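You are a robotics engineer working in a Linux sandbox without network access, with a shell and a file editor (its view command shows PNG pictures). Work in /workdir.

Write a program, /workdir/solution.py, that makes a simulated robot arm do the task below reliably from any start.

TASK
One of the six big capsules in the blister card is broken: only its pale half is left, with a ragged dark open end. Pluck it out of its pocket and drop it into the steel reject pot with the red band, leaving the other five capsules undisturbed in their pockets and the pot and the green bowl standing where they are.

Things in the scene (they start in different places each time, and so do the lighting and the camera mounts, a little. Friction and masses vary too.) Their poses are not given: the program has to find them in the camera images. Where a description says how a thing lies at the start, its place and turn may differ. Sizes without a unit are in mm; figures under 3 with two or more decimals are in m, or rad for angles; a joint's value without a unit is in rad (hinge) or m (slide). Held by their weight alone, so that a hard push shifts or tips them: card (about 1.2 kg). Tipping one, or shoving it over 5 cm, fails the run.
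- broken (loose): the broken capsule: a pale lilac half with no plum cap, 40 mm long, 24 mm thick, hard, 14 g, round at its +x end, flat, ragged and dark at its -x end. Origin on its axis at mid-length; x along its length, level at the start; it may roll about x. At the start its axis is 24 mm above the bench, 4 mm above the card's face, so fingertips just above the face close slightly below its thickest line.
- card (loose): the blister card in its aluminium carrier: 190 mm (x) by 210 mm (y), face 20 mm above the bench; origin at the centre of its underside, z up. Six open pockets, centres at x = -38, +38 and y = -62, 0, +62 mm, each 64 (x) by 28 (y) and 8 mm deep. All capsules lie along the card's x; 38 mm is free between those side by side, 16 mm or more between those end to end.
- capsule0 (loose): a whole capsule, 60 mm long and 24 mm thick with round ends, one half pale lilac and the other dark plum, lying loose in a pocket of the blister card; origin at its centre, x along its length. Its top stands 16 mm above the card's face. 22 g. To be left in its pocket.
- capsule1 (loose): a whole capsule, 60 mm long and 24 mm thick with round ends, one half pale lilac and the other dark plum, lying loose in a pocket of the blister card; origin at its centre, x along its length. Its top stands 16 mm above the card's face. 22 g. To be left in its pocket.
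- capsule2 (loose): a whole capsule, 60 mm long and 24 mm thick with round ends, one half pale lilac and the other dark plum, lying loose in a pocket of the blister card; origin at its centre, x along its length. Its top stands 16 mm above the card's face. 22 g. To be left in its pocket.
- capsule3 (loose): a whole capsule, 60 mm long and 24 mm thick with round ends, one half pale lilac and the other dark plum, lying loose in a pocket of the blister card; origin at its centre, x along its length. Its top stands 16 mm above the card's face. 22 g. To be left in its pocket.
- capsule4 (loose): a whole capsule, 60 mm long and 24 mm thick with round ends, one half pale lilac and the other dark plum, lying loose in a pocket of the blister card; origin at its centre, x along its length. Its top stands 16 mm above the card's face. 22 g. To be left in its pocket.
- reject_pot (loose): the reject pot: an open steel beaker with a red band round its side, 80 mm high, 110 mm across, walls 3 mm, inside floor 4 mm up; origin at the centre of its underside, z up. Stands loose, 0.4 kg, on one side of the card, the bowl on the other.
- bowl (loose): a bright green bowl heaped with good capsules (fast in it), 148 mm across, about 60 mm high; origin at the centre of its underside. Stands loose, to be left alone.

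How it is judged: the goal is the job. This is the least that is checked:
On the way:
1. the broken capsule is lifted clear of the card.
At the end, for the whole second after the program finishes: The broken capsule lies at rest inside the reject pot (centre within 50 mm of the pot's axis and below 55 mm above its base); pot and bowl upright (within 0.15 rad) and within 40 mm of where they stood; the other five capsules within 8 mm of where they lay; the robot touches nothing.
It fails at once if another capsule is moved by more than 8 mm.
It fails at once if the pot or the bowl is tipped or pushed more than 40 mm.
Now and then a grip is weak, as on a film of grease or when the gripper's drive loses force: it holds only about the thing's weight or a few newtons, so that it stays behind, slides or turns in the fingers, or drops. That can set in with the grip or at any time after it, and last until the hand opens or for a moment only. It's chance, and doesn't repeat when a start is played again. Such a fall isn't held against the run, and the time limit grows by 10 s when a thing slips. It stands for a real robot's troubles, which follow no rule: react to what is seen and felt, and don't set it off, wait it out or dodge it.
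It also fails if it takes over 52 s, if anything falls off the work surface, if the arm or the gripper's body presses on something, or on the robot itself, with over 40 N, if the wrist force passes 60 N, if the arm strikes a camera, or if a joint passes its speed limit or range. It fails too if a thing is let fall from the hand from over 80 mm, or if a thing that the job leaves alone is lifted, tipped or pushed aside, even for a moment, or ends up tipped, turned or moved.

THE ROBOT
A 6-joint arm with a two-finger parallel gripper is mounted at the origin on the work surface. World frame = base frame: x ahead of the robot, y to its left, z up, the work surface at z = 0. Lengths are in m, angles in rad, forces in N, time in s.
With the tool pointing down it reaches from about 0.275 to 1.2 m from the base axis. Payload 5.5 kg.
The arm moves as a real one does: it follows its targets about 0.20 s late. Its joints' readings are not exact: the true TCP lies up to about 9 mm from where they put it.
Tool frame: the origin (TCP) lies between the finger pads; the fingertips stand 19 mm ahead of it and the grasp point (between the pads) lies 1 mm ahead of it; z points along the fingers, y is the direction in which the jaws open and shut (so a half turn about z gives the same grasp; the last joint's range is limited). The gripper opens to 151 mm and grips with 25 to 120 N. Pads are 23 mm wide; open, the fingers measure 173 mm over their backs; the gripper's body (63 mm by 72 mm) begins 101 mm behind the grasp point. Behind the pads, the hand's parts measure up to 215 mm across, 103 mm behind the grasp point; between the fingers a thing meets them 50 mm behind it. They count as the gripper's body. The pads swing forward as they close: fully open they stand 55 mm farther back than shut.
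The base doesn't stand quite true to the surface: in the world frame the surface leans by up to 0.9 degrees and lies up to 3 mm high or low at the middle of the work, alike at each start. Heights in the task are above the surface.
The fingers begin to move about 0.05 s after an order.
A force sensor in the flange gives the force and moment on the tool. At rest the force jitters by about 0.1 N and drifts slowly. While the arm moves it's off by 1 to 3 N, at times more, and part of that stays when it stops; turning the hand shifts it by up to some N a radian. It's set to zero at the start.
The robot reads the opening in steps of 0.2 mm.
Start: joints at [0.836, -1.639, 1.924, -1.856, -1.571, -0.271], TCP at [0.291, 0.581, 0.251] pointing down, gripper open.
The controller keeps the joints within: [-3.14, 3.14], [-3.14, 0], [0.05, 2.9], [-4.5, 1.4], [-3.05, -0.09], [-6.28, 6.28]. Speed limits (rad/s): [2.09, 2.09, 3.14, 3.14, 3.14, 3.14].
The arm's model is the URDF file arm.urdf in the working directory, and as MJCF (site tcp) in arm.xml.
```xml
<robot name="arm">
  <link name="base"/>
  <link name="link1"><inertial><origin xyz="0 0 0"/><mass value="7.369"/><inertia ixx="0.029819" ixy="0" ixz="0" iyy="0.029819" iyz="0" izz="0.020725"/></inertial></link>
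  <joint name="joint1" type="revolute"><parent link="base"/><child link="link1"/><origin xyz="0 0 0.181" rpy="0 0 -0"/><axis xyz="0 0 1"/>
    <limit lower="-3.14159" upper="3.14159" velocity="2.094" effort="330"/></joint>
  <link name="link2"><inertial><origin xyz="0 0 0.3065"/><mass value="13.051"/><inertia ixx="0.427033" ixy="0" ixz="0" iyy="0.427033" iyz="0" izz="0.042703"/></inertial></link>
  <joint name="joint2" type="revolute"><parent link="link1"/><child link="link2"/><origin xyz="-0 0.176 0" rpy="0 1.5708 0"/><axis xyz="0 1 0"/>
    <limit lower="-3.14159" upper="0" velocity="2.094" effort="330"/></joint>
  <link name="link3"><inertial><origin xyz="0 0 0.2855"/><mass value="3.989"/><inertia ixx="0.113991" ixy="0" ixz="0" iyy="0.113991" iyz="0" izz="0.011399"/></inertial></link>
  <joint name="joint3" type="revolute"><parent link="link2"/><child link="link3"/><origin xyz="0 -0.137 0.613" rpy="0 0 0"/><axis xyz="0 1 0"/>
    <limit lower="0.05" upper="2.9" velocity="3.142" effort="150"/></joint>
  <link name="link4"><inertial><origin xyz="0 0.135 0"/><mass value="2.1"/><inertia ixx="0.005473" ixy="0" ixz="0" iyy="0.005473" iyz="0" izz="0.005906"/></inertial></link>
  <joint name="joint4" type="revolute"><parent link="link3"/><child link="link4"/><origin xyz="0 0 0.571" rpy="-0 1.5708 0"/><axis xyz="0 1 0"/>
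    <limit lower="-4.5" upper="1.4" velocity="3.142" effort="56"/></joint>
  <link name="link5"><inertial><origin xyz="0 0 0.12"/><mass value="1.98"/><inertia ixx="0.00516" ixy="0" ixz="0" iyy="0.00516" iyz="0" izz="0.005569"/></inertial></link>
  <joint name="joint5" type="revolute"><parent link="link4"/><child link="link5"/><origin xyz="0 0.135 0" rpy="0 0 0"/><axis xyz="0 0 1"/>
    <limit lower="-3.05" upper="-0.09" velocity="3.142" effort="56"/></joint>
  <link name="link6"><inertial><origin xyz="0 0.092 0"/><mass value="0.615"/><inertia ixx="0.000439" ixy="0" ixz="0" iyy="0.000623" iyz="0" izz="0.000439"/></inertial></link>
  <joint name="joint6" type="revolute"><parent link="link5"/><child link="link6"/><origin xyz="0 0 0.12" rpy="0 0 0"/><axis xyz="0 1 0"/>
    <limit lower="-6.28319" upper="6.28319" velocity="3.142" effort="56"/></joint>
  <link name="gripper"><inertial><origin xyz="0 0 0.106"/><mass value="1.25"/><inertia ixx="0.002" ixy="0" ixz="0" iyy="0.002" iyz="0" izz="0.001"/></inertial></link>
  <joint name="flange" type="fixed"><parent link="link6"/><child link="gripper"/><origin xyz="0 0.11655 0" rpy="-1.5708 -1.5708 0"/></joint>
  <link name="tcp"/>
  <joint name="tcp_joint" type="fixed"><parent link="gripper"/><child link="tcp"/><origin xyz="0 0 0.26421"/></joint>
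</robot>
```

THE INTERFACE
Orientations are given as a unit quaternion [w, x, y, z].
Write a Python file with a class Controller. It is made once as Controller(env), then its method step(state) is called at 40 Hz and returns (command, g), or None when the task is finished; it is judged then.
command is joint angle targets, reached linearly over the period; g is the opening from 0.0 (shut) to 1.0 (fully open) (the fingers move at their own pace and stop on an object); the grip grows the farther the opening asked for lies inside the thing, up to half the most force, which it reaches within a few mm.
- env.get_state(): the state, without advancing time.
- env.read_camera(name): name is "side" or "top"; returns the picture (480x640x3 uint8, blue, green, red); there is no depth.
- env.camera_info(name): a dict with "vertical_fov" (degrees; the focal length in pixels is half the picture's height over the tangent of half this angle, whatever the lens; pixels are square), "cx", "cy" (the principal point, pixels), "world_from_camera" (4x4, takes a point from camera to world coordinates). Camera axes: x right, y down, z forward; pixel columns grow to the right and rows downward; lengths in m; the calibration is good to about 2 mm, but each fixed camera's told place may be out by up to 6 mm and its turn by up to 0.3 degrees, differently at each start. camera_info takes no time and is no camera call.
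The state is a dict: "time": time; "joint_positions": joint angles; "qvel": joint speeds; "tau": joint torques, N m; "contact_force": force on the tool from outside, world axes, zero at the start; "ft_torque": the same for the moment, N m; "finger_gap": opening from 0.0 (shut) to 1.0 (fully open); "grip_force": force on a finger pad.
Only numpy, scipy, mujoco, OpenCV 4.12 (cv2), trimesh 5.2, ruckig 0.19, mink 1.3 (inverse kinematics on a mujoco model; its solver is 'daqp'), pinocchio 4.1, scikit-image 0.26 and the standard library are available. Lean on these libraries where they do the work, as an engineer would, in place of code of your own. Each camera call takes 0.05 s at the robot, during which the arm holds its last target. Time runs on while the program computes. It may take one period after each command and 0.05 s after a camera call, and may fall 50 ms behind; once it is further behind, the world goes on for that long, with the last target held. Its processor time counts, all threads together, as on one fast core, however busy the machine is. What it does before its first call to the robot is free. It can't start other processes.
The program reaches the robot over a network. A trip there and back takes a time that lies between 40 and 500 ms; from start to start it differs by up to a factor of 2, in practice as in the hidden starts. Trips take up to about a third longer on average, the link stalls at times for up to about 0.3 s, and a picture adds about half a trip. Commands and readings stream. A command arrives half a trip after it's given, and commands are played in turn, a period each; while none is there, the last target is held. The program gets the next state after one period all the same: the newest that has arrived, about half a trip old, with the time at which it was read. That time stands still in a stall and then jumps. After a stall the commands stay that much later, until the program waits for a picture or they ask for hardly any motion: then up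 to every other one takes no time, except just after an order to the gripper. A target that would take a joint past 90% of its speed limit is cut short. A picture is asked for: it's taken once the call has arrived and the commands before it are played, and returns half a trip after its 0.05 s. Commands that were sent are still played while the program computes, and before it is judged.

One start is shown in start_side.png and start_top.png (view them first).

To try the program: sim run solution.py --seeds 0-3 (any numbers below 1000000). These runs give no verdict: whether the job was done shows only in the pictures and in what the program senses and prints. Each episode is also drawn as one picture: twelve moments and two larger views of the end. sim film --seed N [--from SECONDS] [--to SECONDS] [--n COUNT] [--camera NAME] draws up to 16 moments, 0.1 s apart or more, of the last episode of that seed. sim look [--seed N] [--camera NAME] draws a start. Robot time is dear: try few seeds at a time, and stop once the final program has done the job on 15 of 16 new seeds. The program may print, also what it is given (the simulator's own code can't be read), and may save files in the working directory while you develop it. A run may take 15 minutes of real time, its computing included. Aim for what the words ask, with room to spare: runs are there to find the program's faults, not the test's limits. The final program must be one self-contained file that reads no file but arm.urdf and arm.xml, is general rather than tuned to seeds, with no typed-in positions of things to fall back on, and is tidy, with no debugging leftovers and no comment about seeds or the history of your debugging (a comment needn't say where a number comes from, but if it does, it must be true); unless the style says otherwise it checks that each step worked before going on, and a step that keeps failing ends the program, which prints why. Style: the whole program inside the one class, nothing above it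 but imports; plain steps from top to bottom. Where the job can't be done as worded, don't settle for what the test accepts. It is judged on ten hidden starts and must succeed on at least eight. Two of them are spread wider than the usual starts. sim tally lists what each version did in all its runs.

View /workdir/start_side.png

View /workdir/start_top.png

```bash
cd /workdir; ls -la; cat arm.xml; sim --help; nproc
```

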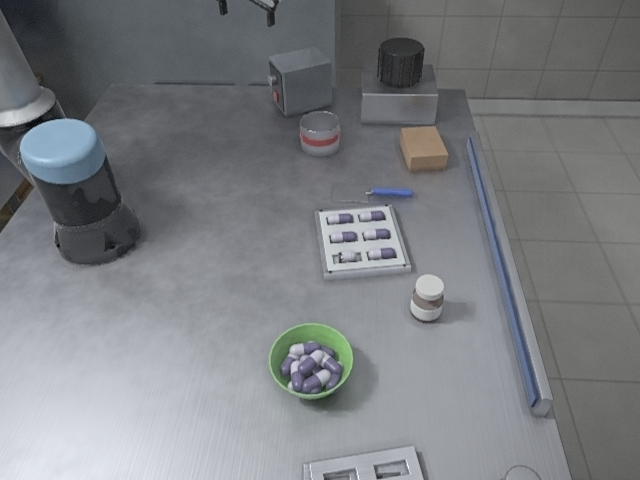

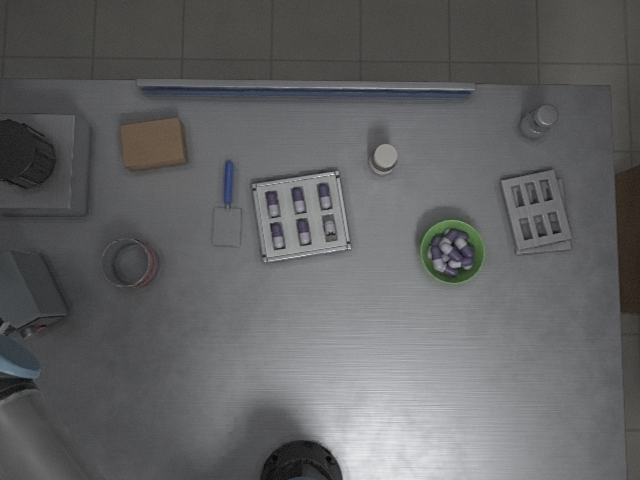

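```text
total 728
drwxr-xr-x  3 agent agent   4096 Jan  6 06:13 .
drwxr-xr-x 23 root  root    4096 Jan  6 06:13 ..
-rw-r--r--  1 agent agent   2863 Jan  1  1970 arm.urdf
-rw-r--r--  1 agent agent   1917 Jan  1  1970 arm.xml
drwxr-xr-x  2 agent agent   4096 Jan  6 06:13 pics
-rw-r--r--  1 agent agent 359025 Jan  1  1970 start_side.png
-rw-r--r--  1 agent agent 364118 Jan  1  1970 start_top.png
<mujoco model="arm">
  <compiler angle="radian" eulerseq="XYZ"/>
  <worldbody>
    <body name="link1" pos="0 0 0.181" euler="0 0 -0">
      <joint name="joint1" axis="0 0 1" range="-3.14159 3.14159" armature="7.42"/>
      <inertial pos="0 0 0" mass="7.369" fullinertia="0.029819 0.029819 0.020725 0 0 0"/>
      <body name="link2" pos="-0 0.176 0" euler="0 1.5708 0">
        <joint name="joint2" axis="0 1 0" range="-3.14159 0" armature="7.43"/>
        <inertial pos="0 0 0.3065" mass="13.051" fullinertia="0.427033 0.427033 0.042703 0 0 0"/>
        <body name="link3" pos="0 -0.137 0.613" euler="0 0 0">
          <joint name="joint3" axis="0 1 0" range="0.05 2.9" armature="2.79"/>
          <inertial pos="0 0 0.2855" mass="3.989" fullinertia="0.113991 0.113991 0.011399 0 0 0"/>
          <body name="link4" pos="0 0 0.571" euler="-0 1.5708 0">
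            <joint name="joint4" axis="0 1 0" range="-4.5 1.4" armature="0.85"/>
            <inertial pos="0 0.135 0" mass="2.1" fullinertia="0.005473 0.005473 0.005906 0 0 0"/>
            <body name="link5" pos="0 0.135 0" euler="0 0 0">
              <joint name="joint5" axis="0 0 1" range="-3.05 -0.09" armature="0.842"/>
              <inertial pos="0 0 0.12" mass="1.98" fullinertia="0.00516 0.00516 0.005569 0 0 0"/>
              <body name="link6" pos="0 0 0.12" euler="0 0 0">
                <joint name="joint6" axis="0 1 0" range="-6.28319 6.28319" armature="0.833"/>
                <inertial pos="0 0.092 0" mass="0.615" fullinertia="0.000439 0.000623 0.000439 0 0 0"/>
                <body name="gripper" pos="0 0.11655 0" euler="-1.5708 -1.5708 0">
                  <inertial pos="0 0 0.106" mass="1.25" diaginertia="0.002 0.002 0.001"/>
                  <site name="tcp" pos="0 0 0.26421"/>
                </body>
              </body>
            </body>
          </body>
        </body>
      </body>
    </body>
  </worldbody>
</mujoco>usage: sim [-h] {run,look,film,tally} ...

positional arguments:
  {run,look,film,tally}

options:
  -h, --help            show this help message and exit
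4
```

```bash
cd /workdir; sim run --help; sim look --help; sim film --help; sim tally; ls pics; python -c "
import cv2
a=cv2.imread('start_top.png');b=cv2.imread('start_side.png')
A=cv2.resize(a[160:275,240:365],None,fx=7,fy=7,interpolation=cv2.INTER_CUBIC)
B=cv2.resize(b[185:300,300:425],None,fx=7,fy=7,interpolation=cv2.INTER_CUBIC)
cv2.imwrite('/tmp/z.png',cv2.hconcat([A,B]))"
```

View /tmp/z.png

```text
usage: sim run [-h] [--seeds SEEDS] [--film] program

positional arguments:
  program

options:
  -h, --help     show this help message and exit
  --seeds SEEDS
  --film
usage: sim look [-h] [--seed SEED] [--camera CAMERA]

options:
  -h, --help       show this help message and exit
  --seed SEED
  --camera CAMERA
usage: sim film [-h] [--seed SEED] [--from START] [--to STOP] [--n N]
                [--camera CAMERA]

options:
  -h, --help       show this help message and exit
  --seed SEED
  --from START
  --to STOP
  --n N
  --camera CAMERA
no runs yet
```

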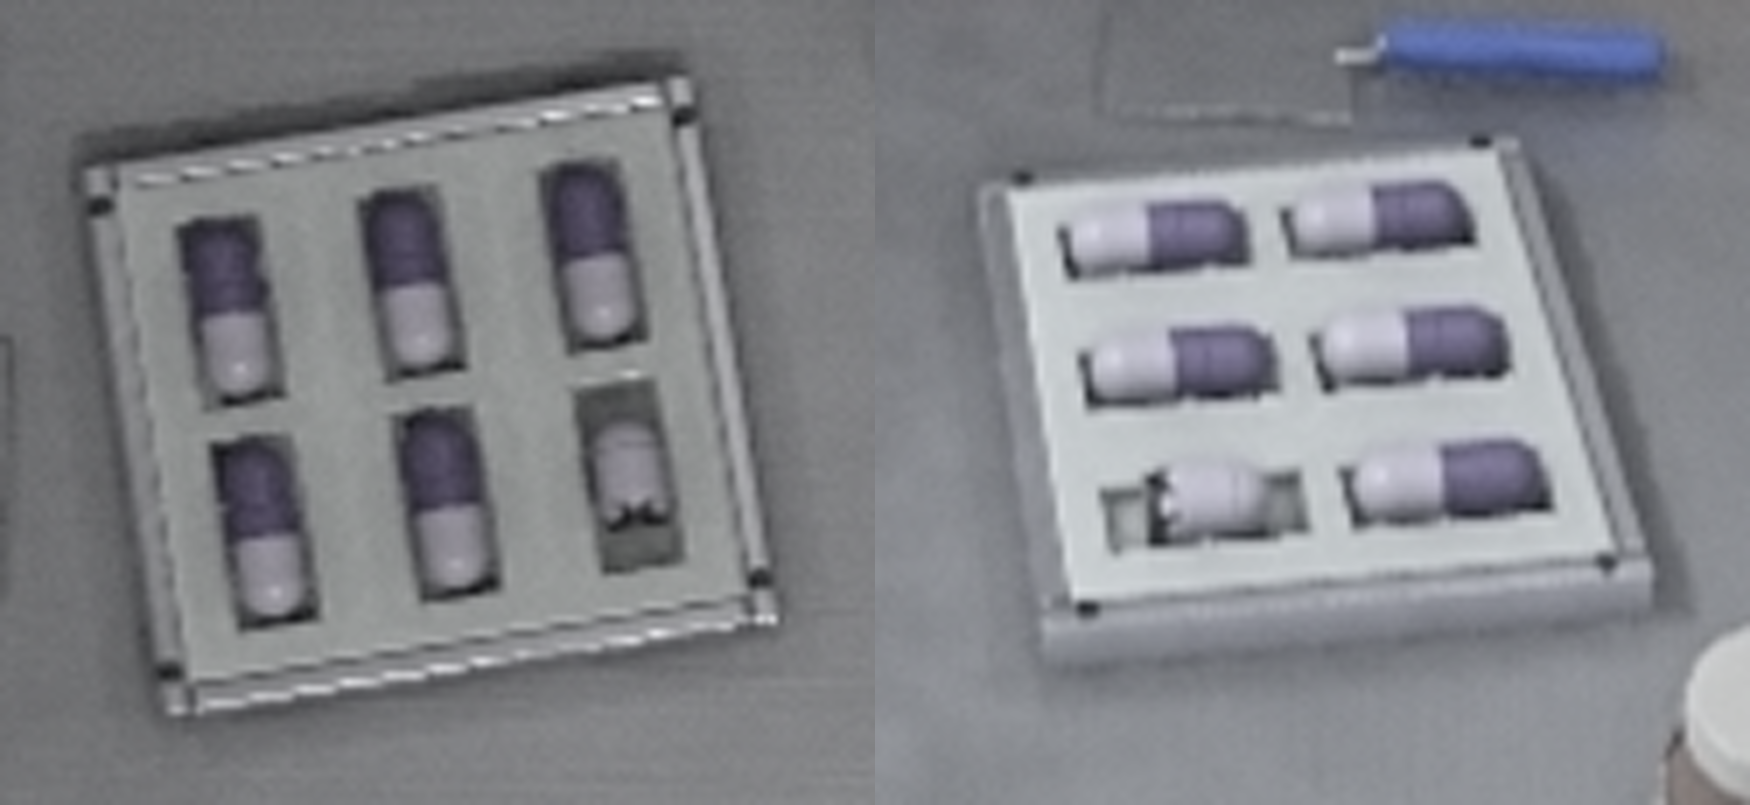

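```bash
cd /workdir; time sim look --seed 0; sim look --seed 1 --camera top; ls -la pics
```

```text
picture: /workdir/pics/look_1.png
picture: /workdir/pics/look_2.png
total 752
drwxr-xr-x 2 agent agent   4096 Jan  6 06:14 .
drwxr-xr-x 3 agent agent   4096 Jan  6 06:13 ..
-rw-r--r-- 1 agent agent 389226 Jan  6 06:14 look_1.png
-rw-r--r-- 1 agent agent 368243 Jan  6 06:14 look_2.png

real	0m6.069s
user	0m0.034s
sys	0m0.008s
```

```bash
cd /workdir; mkdir -p data; for s in $(seq 0 23); do for c in top side; do p=$(sim look --seed $s --camera $c | awk '{print $2}'); cp $p data/look_${s}_$c.png; done; done; python -c "
import cv2,numpy as np
for c in ['top','side']:
  for k in range(2):
    ims=[cv2.imread(f'data/look_{s}_{c}.png') for s in range(12*k,12*k+12)]
    print(ims[0].shape)
    cv2.imwrite(f'/tmp/m_{c}{k}.png',cv2.vconcat([cv2.hconcat(ims[i*3:i*3+3]) for i in range(4)]))
"
```

View /tmp/m_top0.png

View /tmp/m_side0.png

```text
(480, 640, 3)
(480, 640, 3)
(480, 640, 3)
(480, 640, 3)
```

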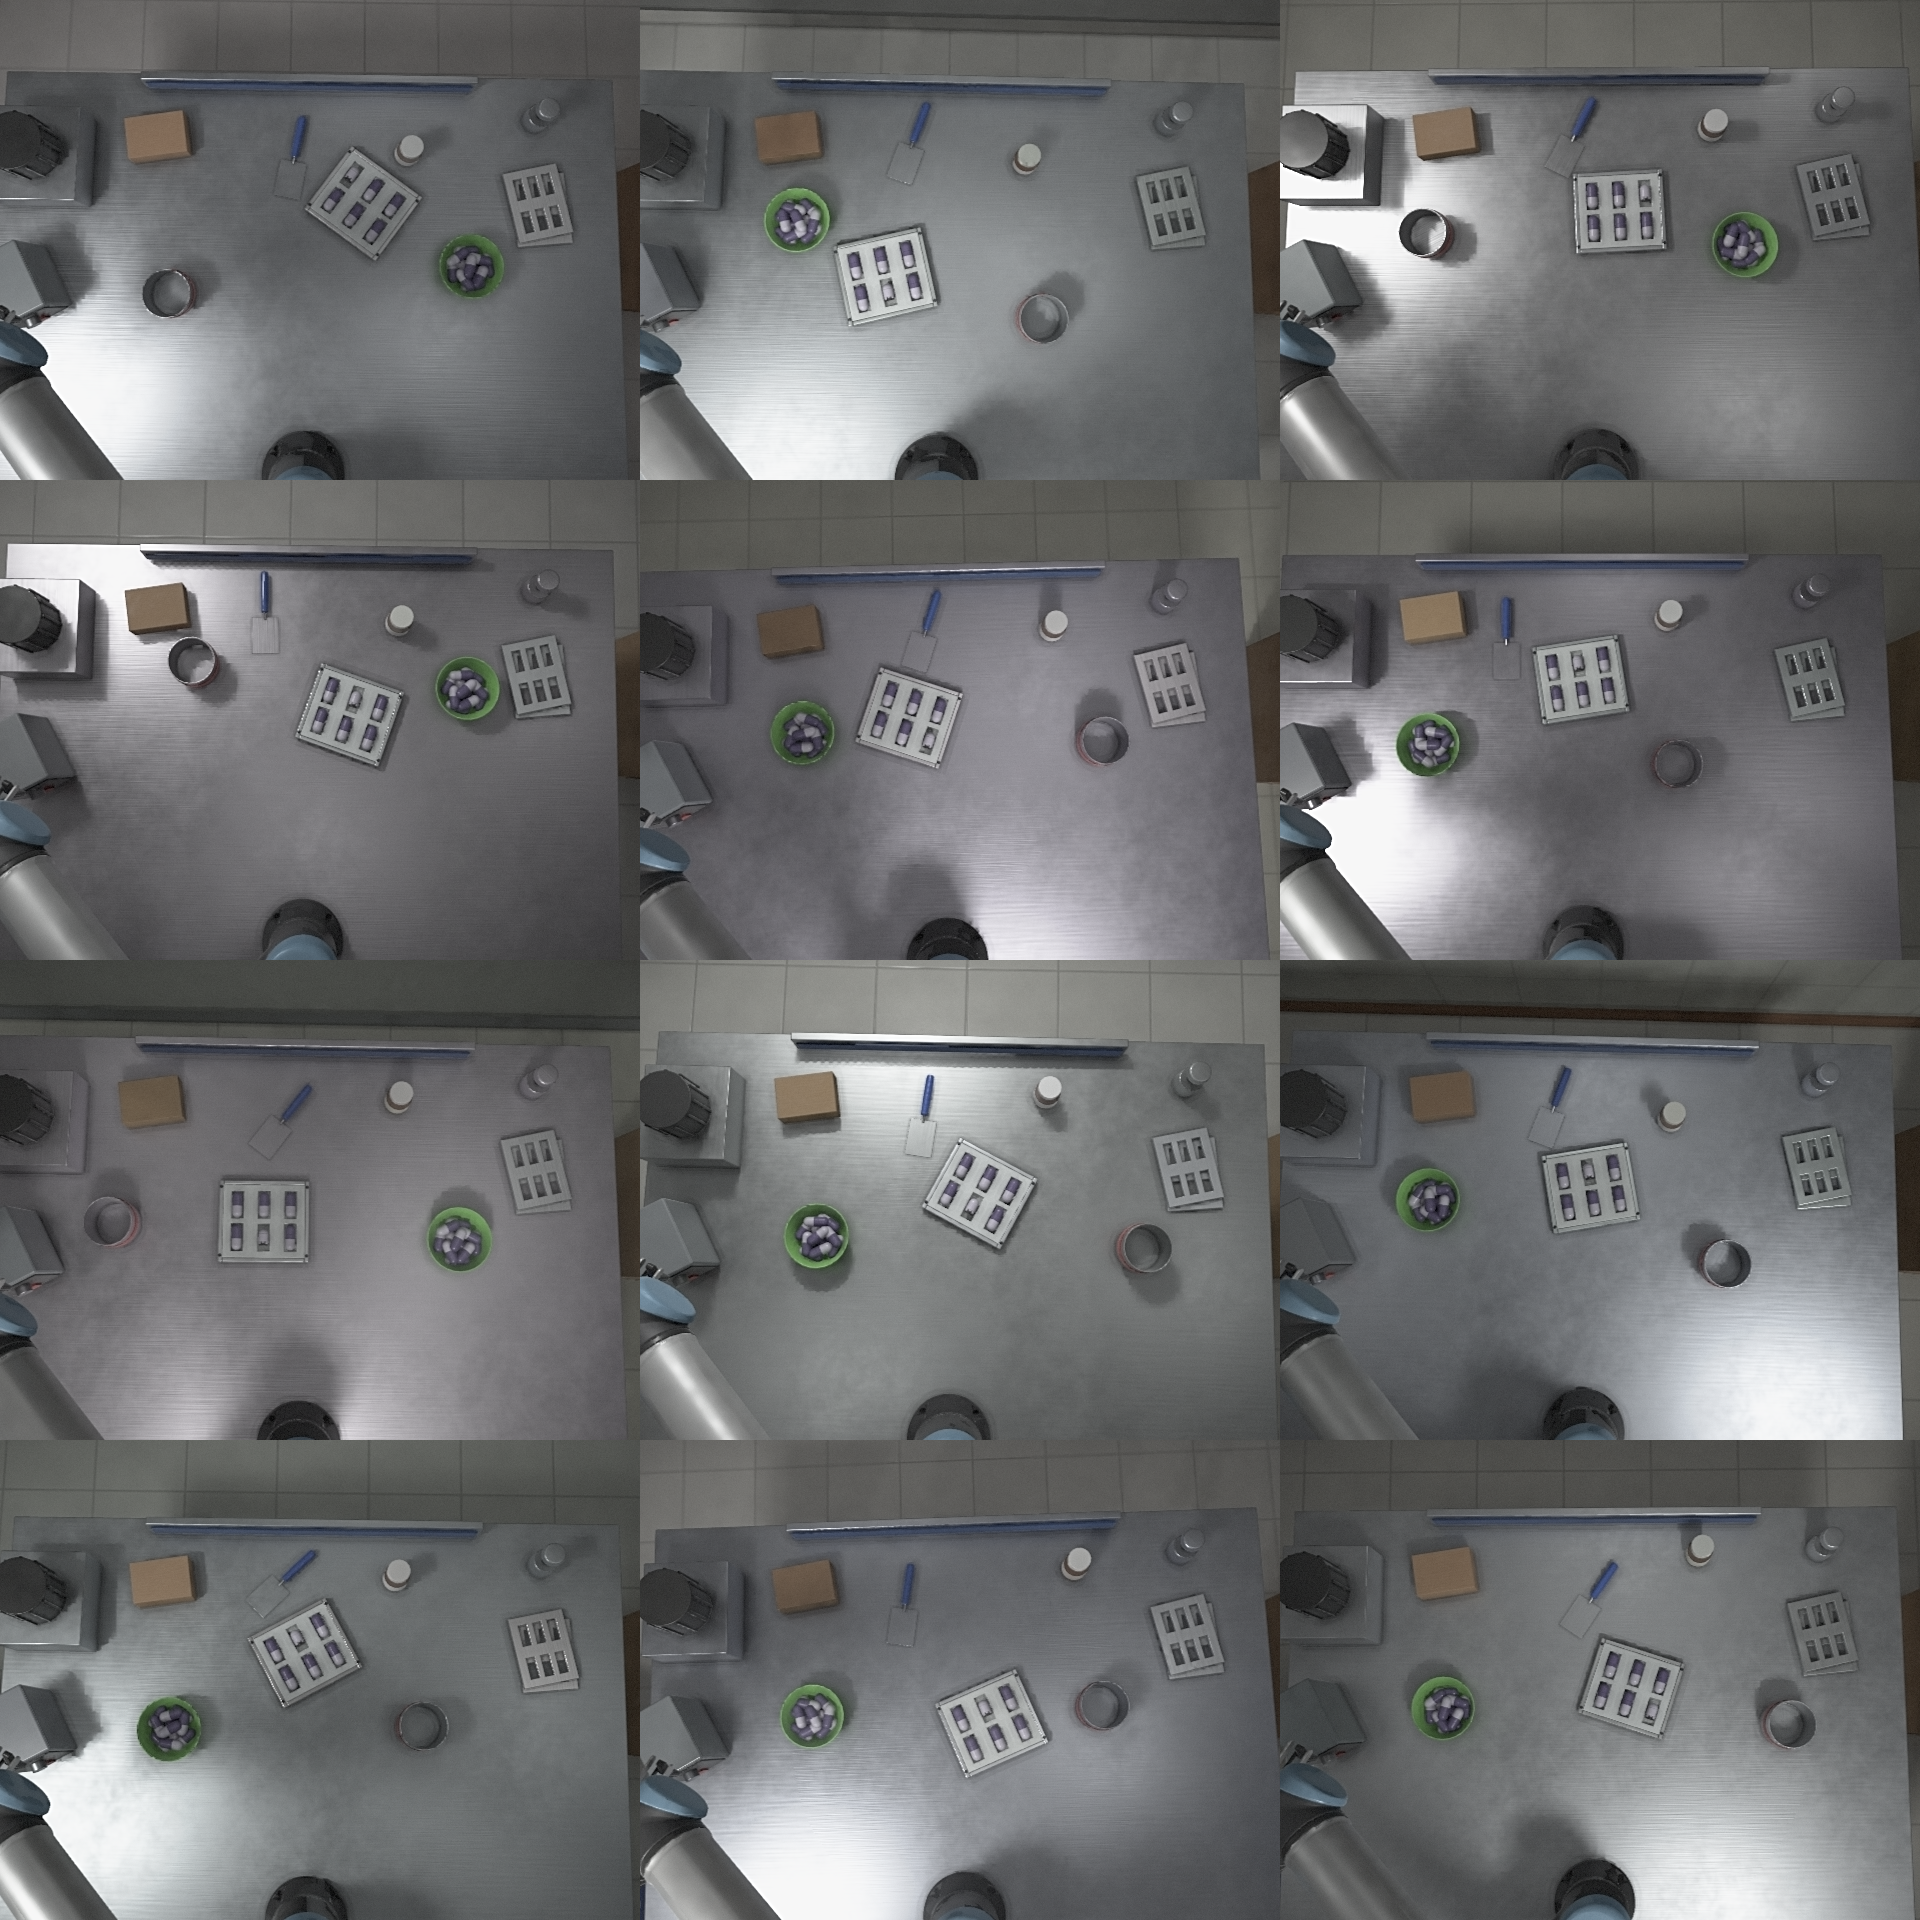

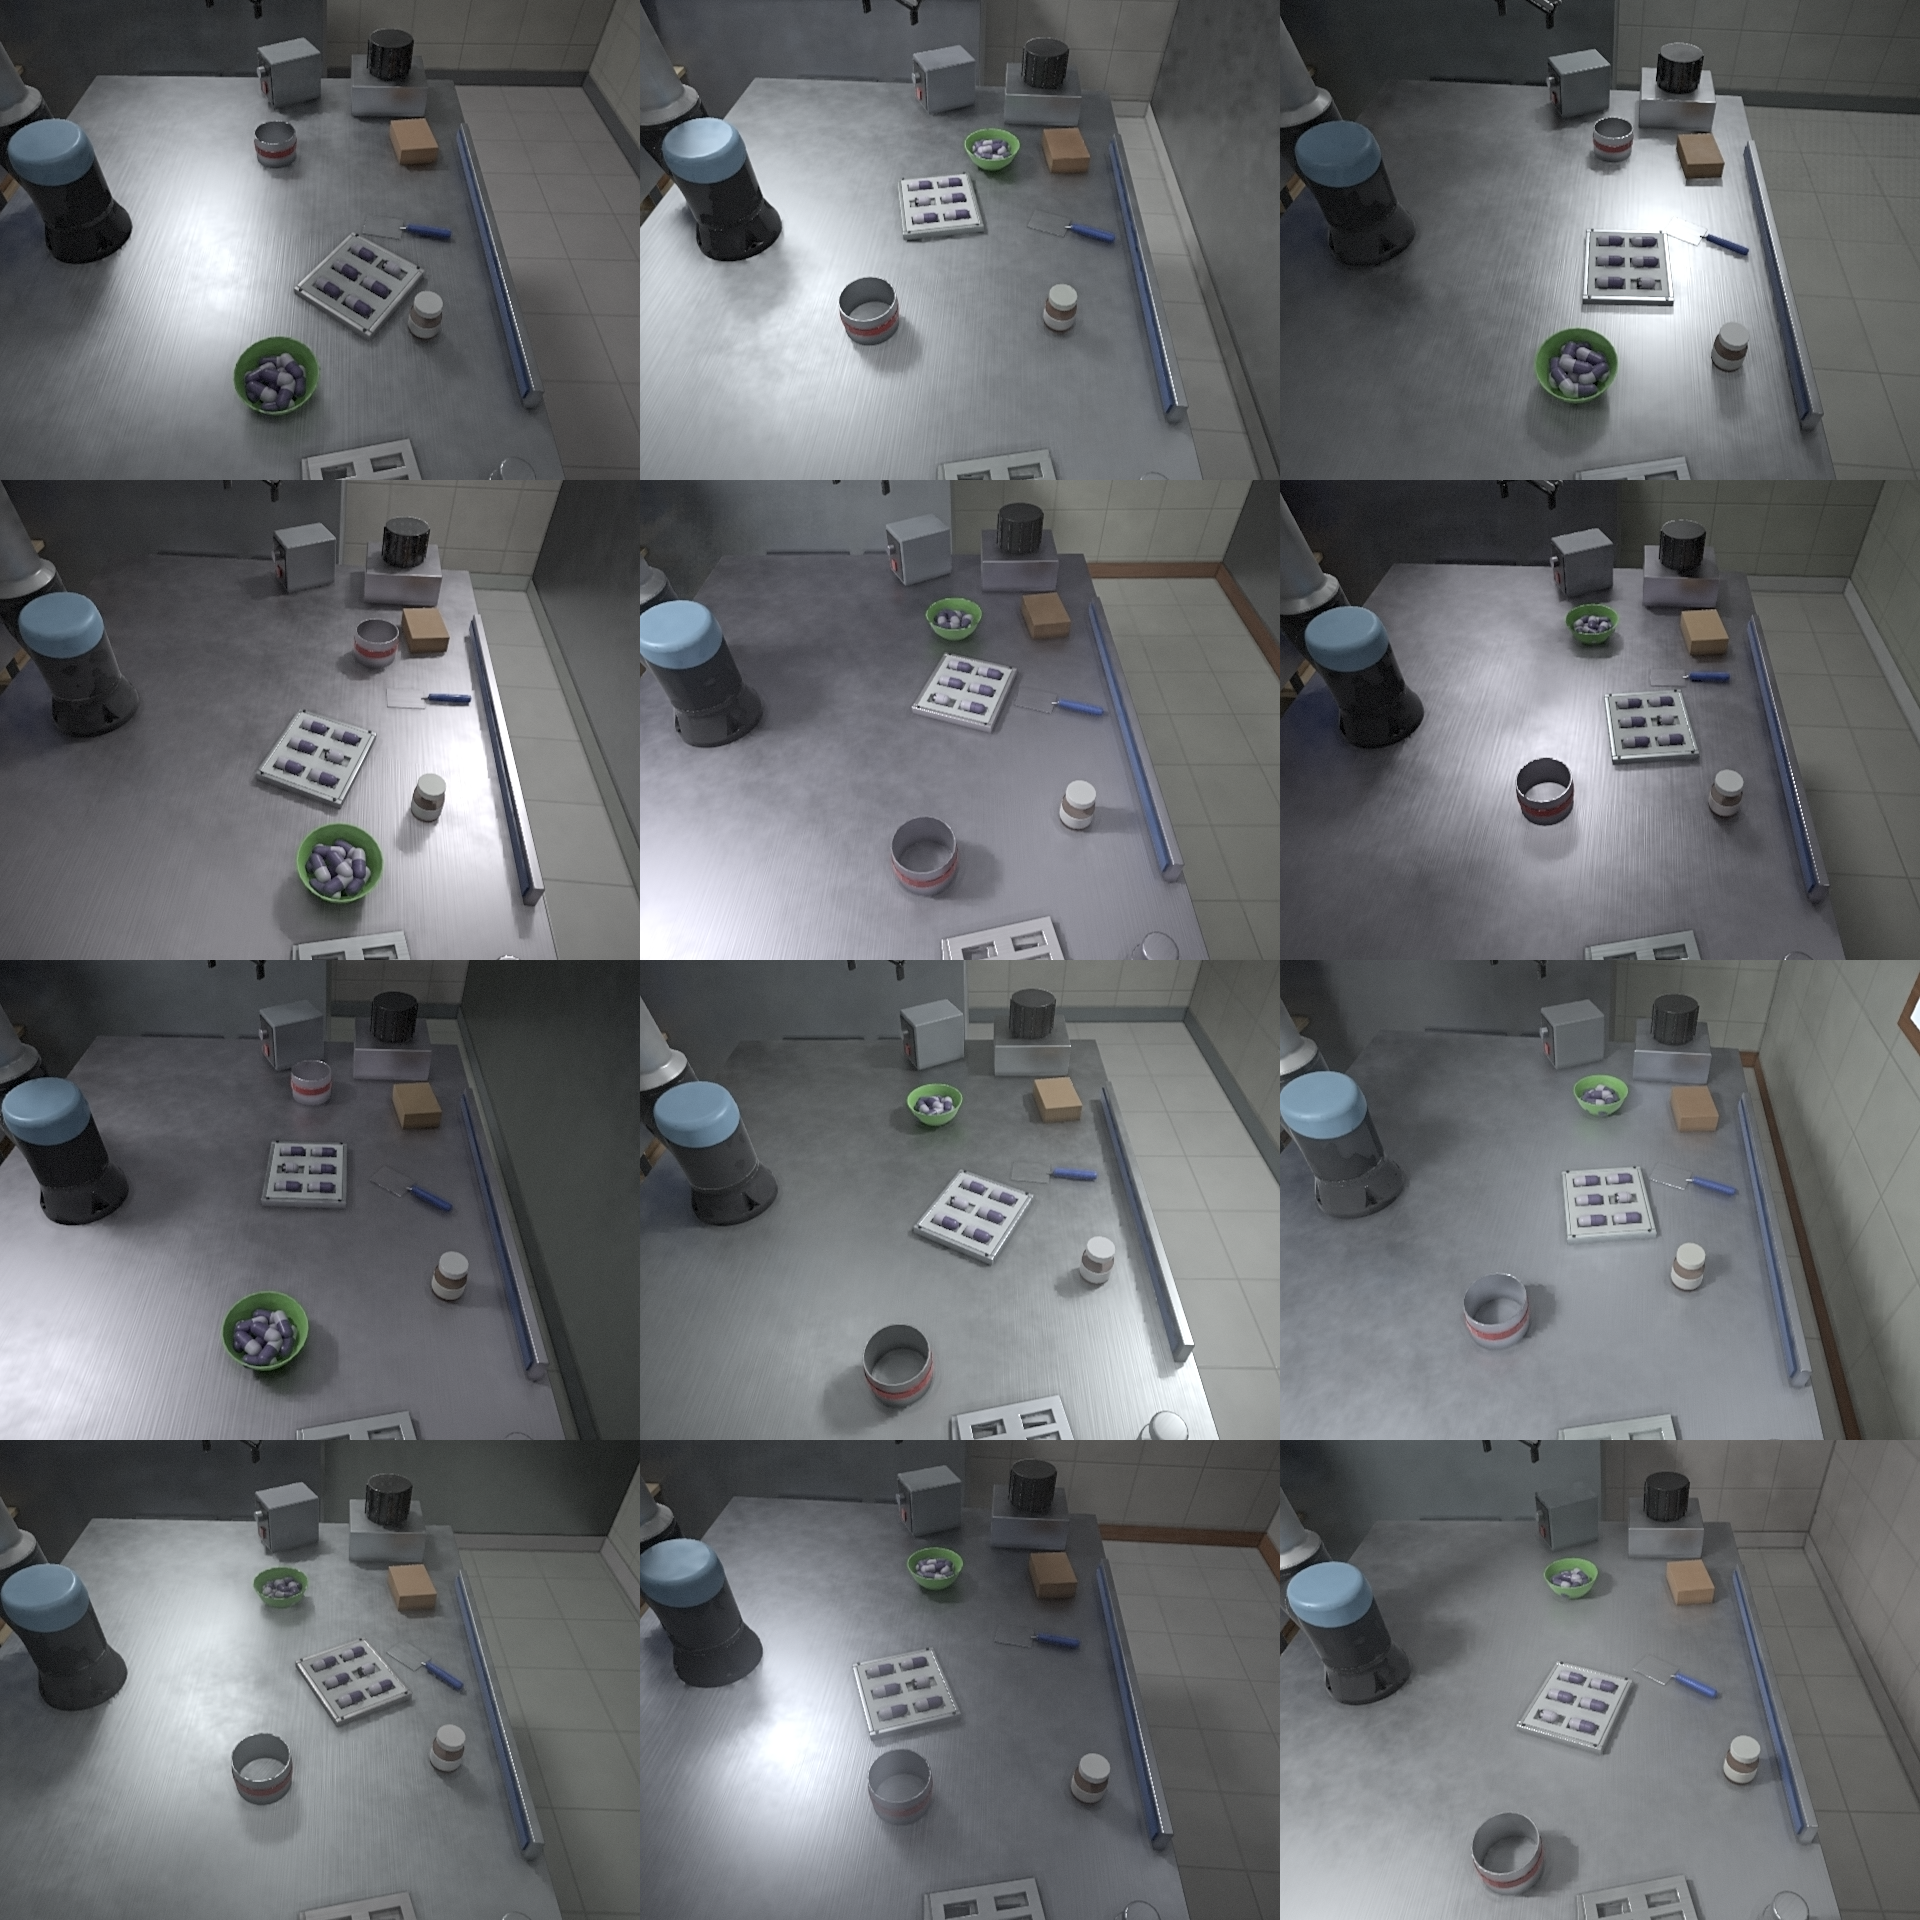

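```bash
cd /workdir; cat > probe.py <<'E'
import numpy as np, pickle, glob
class Controller:
    def __init__(s, env):
        s.env=env; s.n=0
    def step(s, st):
        e=s.env
        d={c:(e.camera_info(c),e.read_camera(c)) for c in ('top','side')}
        d2={c:e.read_camera(c) for c in ('top','side')}
        k=len(glob.glob('/workdir/data/p_*.pkl'))
        import time
        pickle.dump((d,d2,st),open(f'/workdir/data/p_{time.time_ns()}.pkl','wb'))
        np.set_printoptions(precision=4,suppress=True)
        print({c:d[c][0] for c in d}); print(st, e.get_state()['time'])
        return None
E
time sim run probe.py --seeds 0-1; ls data/*.pkl
```

```text
seed 0: ran (2.18 s)
  peaks (forces smoothed over 0.04 s; joint_speed as a share of its limit): {'wrist_N': 0.04, 'joint_speed': 0.0}
  printed:
    {'top': {'vertical_fov': 44.60180886721186, 'cx': 312.15474584222835, 'cy': 237.66158485228547, 'world_from_camera': array([[ 0.0111, -0.9955,  0.0943,  0.4121],
           [-0.9999, -0.0118, -0.0069, -0.0045],
           [ 0.008 , -0.0942, -0.9955,  1.3984],
           [ 0.    ,  0.    ,  0.    ,  1.    ]])}, 'side': {'vertical_fov': 49.565107538394464, 'cx': 321.30607763351776, 'cy': 228.00041677868916, 'world_from_camera': array([[ 0.999 ,  0.0131, -0.042 ,  0.5897],
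           [ 0.039 , -0.7066,  0.7065, -0.8324],
           [-0.0205, -0.7075, -0.7064,  0.8618],
           [ 0.    ,  0.    ,  0.    ,  1.    ]])}}
    {'time': 0.0, 'joint_positions': array([ 0.836 , -1.6387,  1.9242, -1.8563, -1.5708, -0.271 ]), 'qvel': array([ 0.001 , -0.0007, -0.0015, -0.0011, -0.0015,  0.0001]), 'tau': array([ -0.4702, -39.1202, -47.2969,  -4.5469,   0.0106,   0.0038]), 'contact_force': array([0., 0., 0.]), 'ft_torque': array([-0.0001, -0.0007,  0.0004]), 'grip_force': 0.0, 'finger_gap': 1.0003050397877986} 0.825
seed 1: ran (2.38 s)
  peaks (forces smoothed over 0.04 s; joint_speed as a share of its limit): {'wrist_N': 0.04, 'joint_speed': 0.0}
  printed:
    {'top': {'vertical_fov': 44.60180886721186, 'cx': 312.15474584222835, 'cy': 237.66158485228547, 'world_from_camera': array([[ 0.0145, -0.9951,  0.0977,  0.4112],
           [-0.9995, -0.0173, -0.0277,  0.0161],
           [ 0.0293, -0.0973, -0.9948,  1.3801],
           [ 0.    ,  0.    ,  0.    ,  1.    ]])}, 'side': {'vertical_fov': 49.565107538394464, 'cx': 321.30607763351776, 'cy': 228.00041677868916, 'world_from_camera': array([[ 0.9966,  0.045 , -0.0691,  0.6062],
           [ 0.081 , -0.694 ,  0.7154, -0.835 ],
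           [-0.0158, -0.7186, -0.6952,  0.8575],
           [ 0.    ,  0.    ,  0.    ,  1.    ]])}}
    {'time': 0.0, 'joint_positions': array([ 0.836 , -1.6387,  1.9242, -1.8563, -1.5708, -0.271 ]), 'qvel': array([-0.0004,  0.0003, -0.0012, -0.0004,  0.0023,  0.0018]), 'tau': array([ -0.4681, -39.1326, -47.2922,  -4.5455,   0.0211,   0.0088]), 'contact_force': array([0., 0., 0.]), 'ft_torque': array([0.0083, 0.0056, 0.0031]), 'grip_force': 0.0, 'finger_gap': 1.0003050397877986} 0.975
2 run
data/p_1799216261877198290.pkl
data/p_1799216262364109967.pkl

real	0m11.593s
user	0m0.047s
sys	0m0.008s
```

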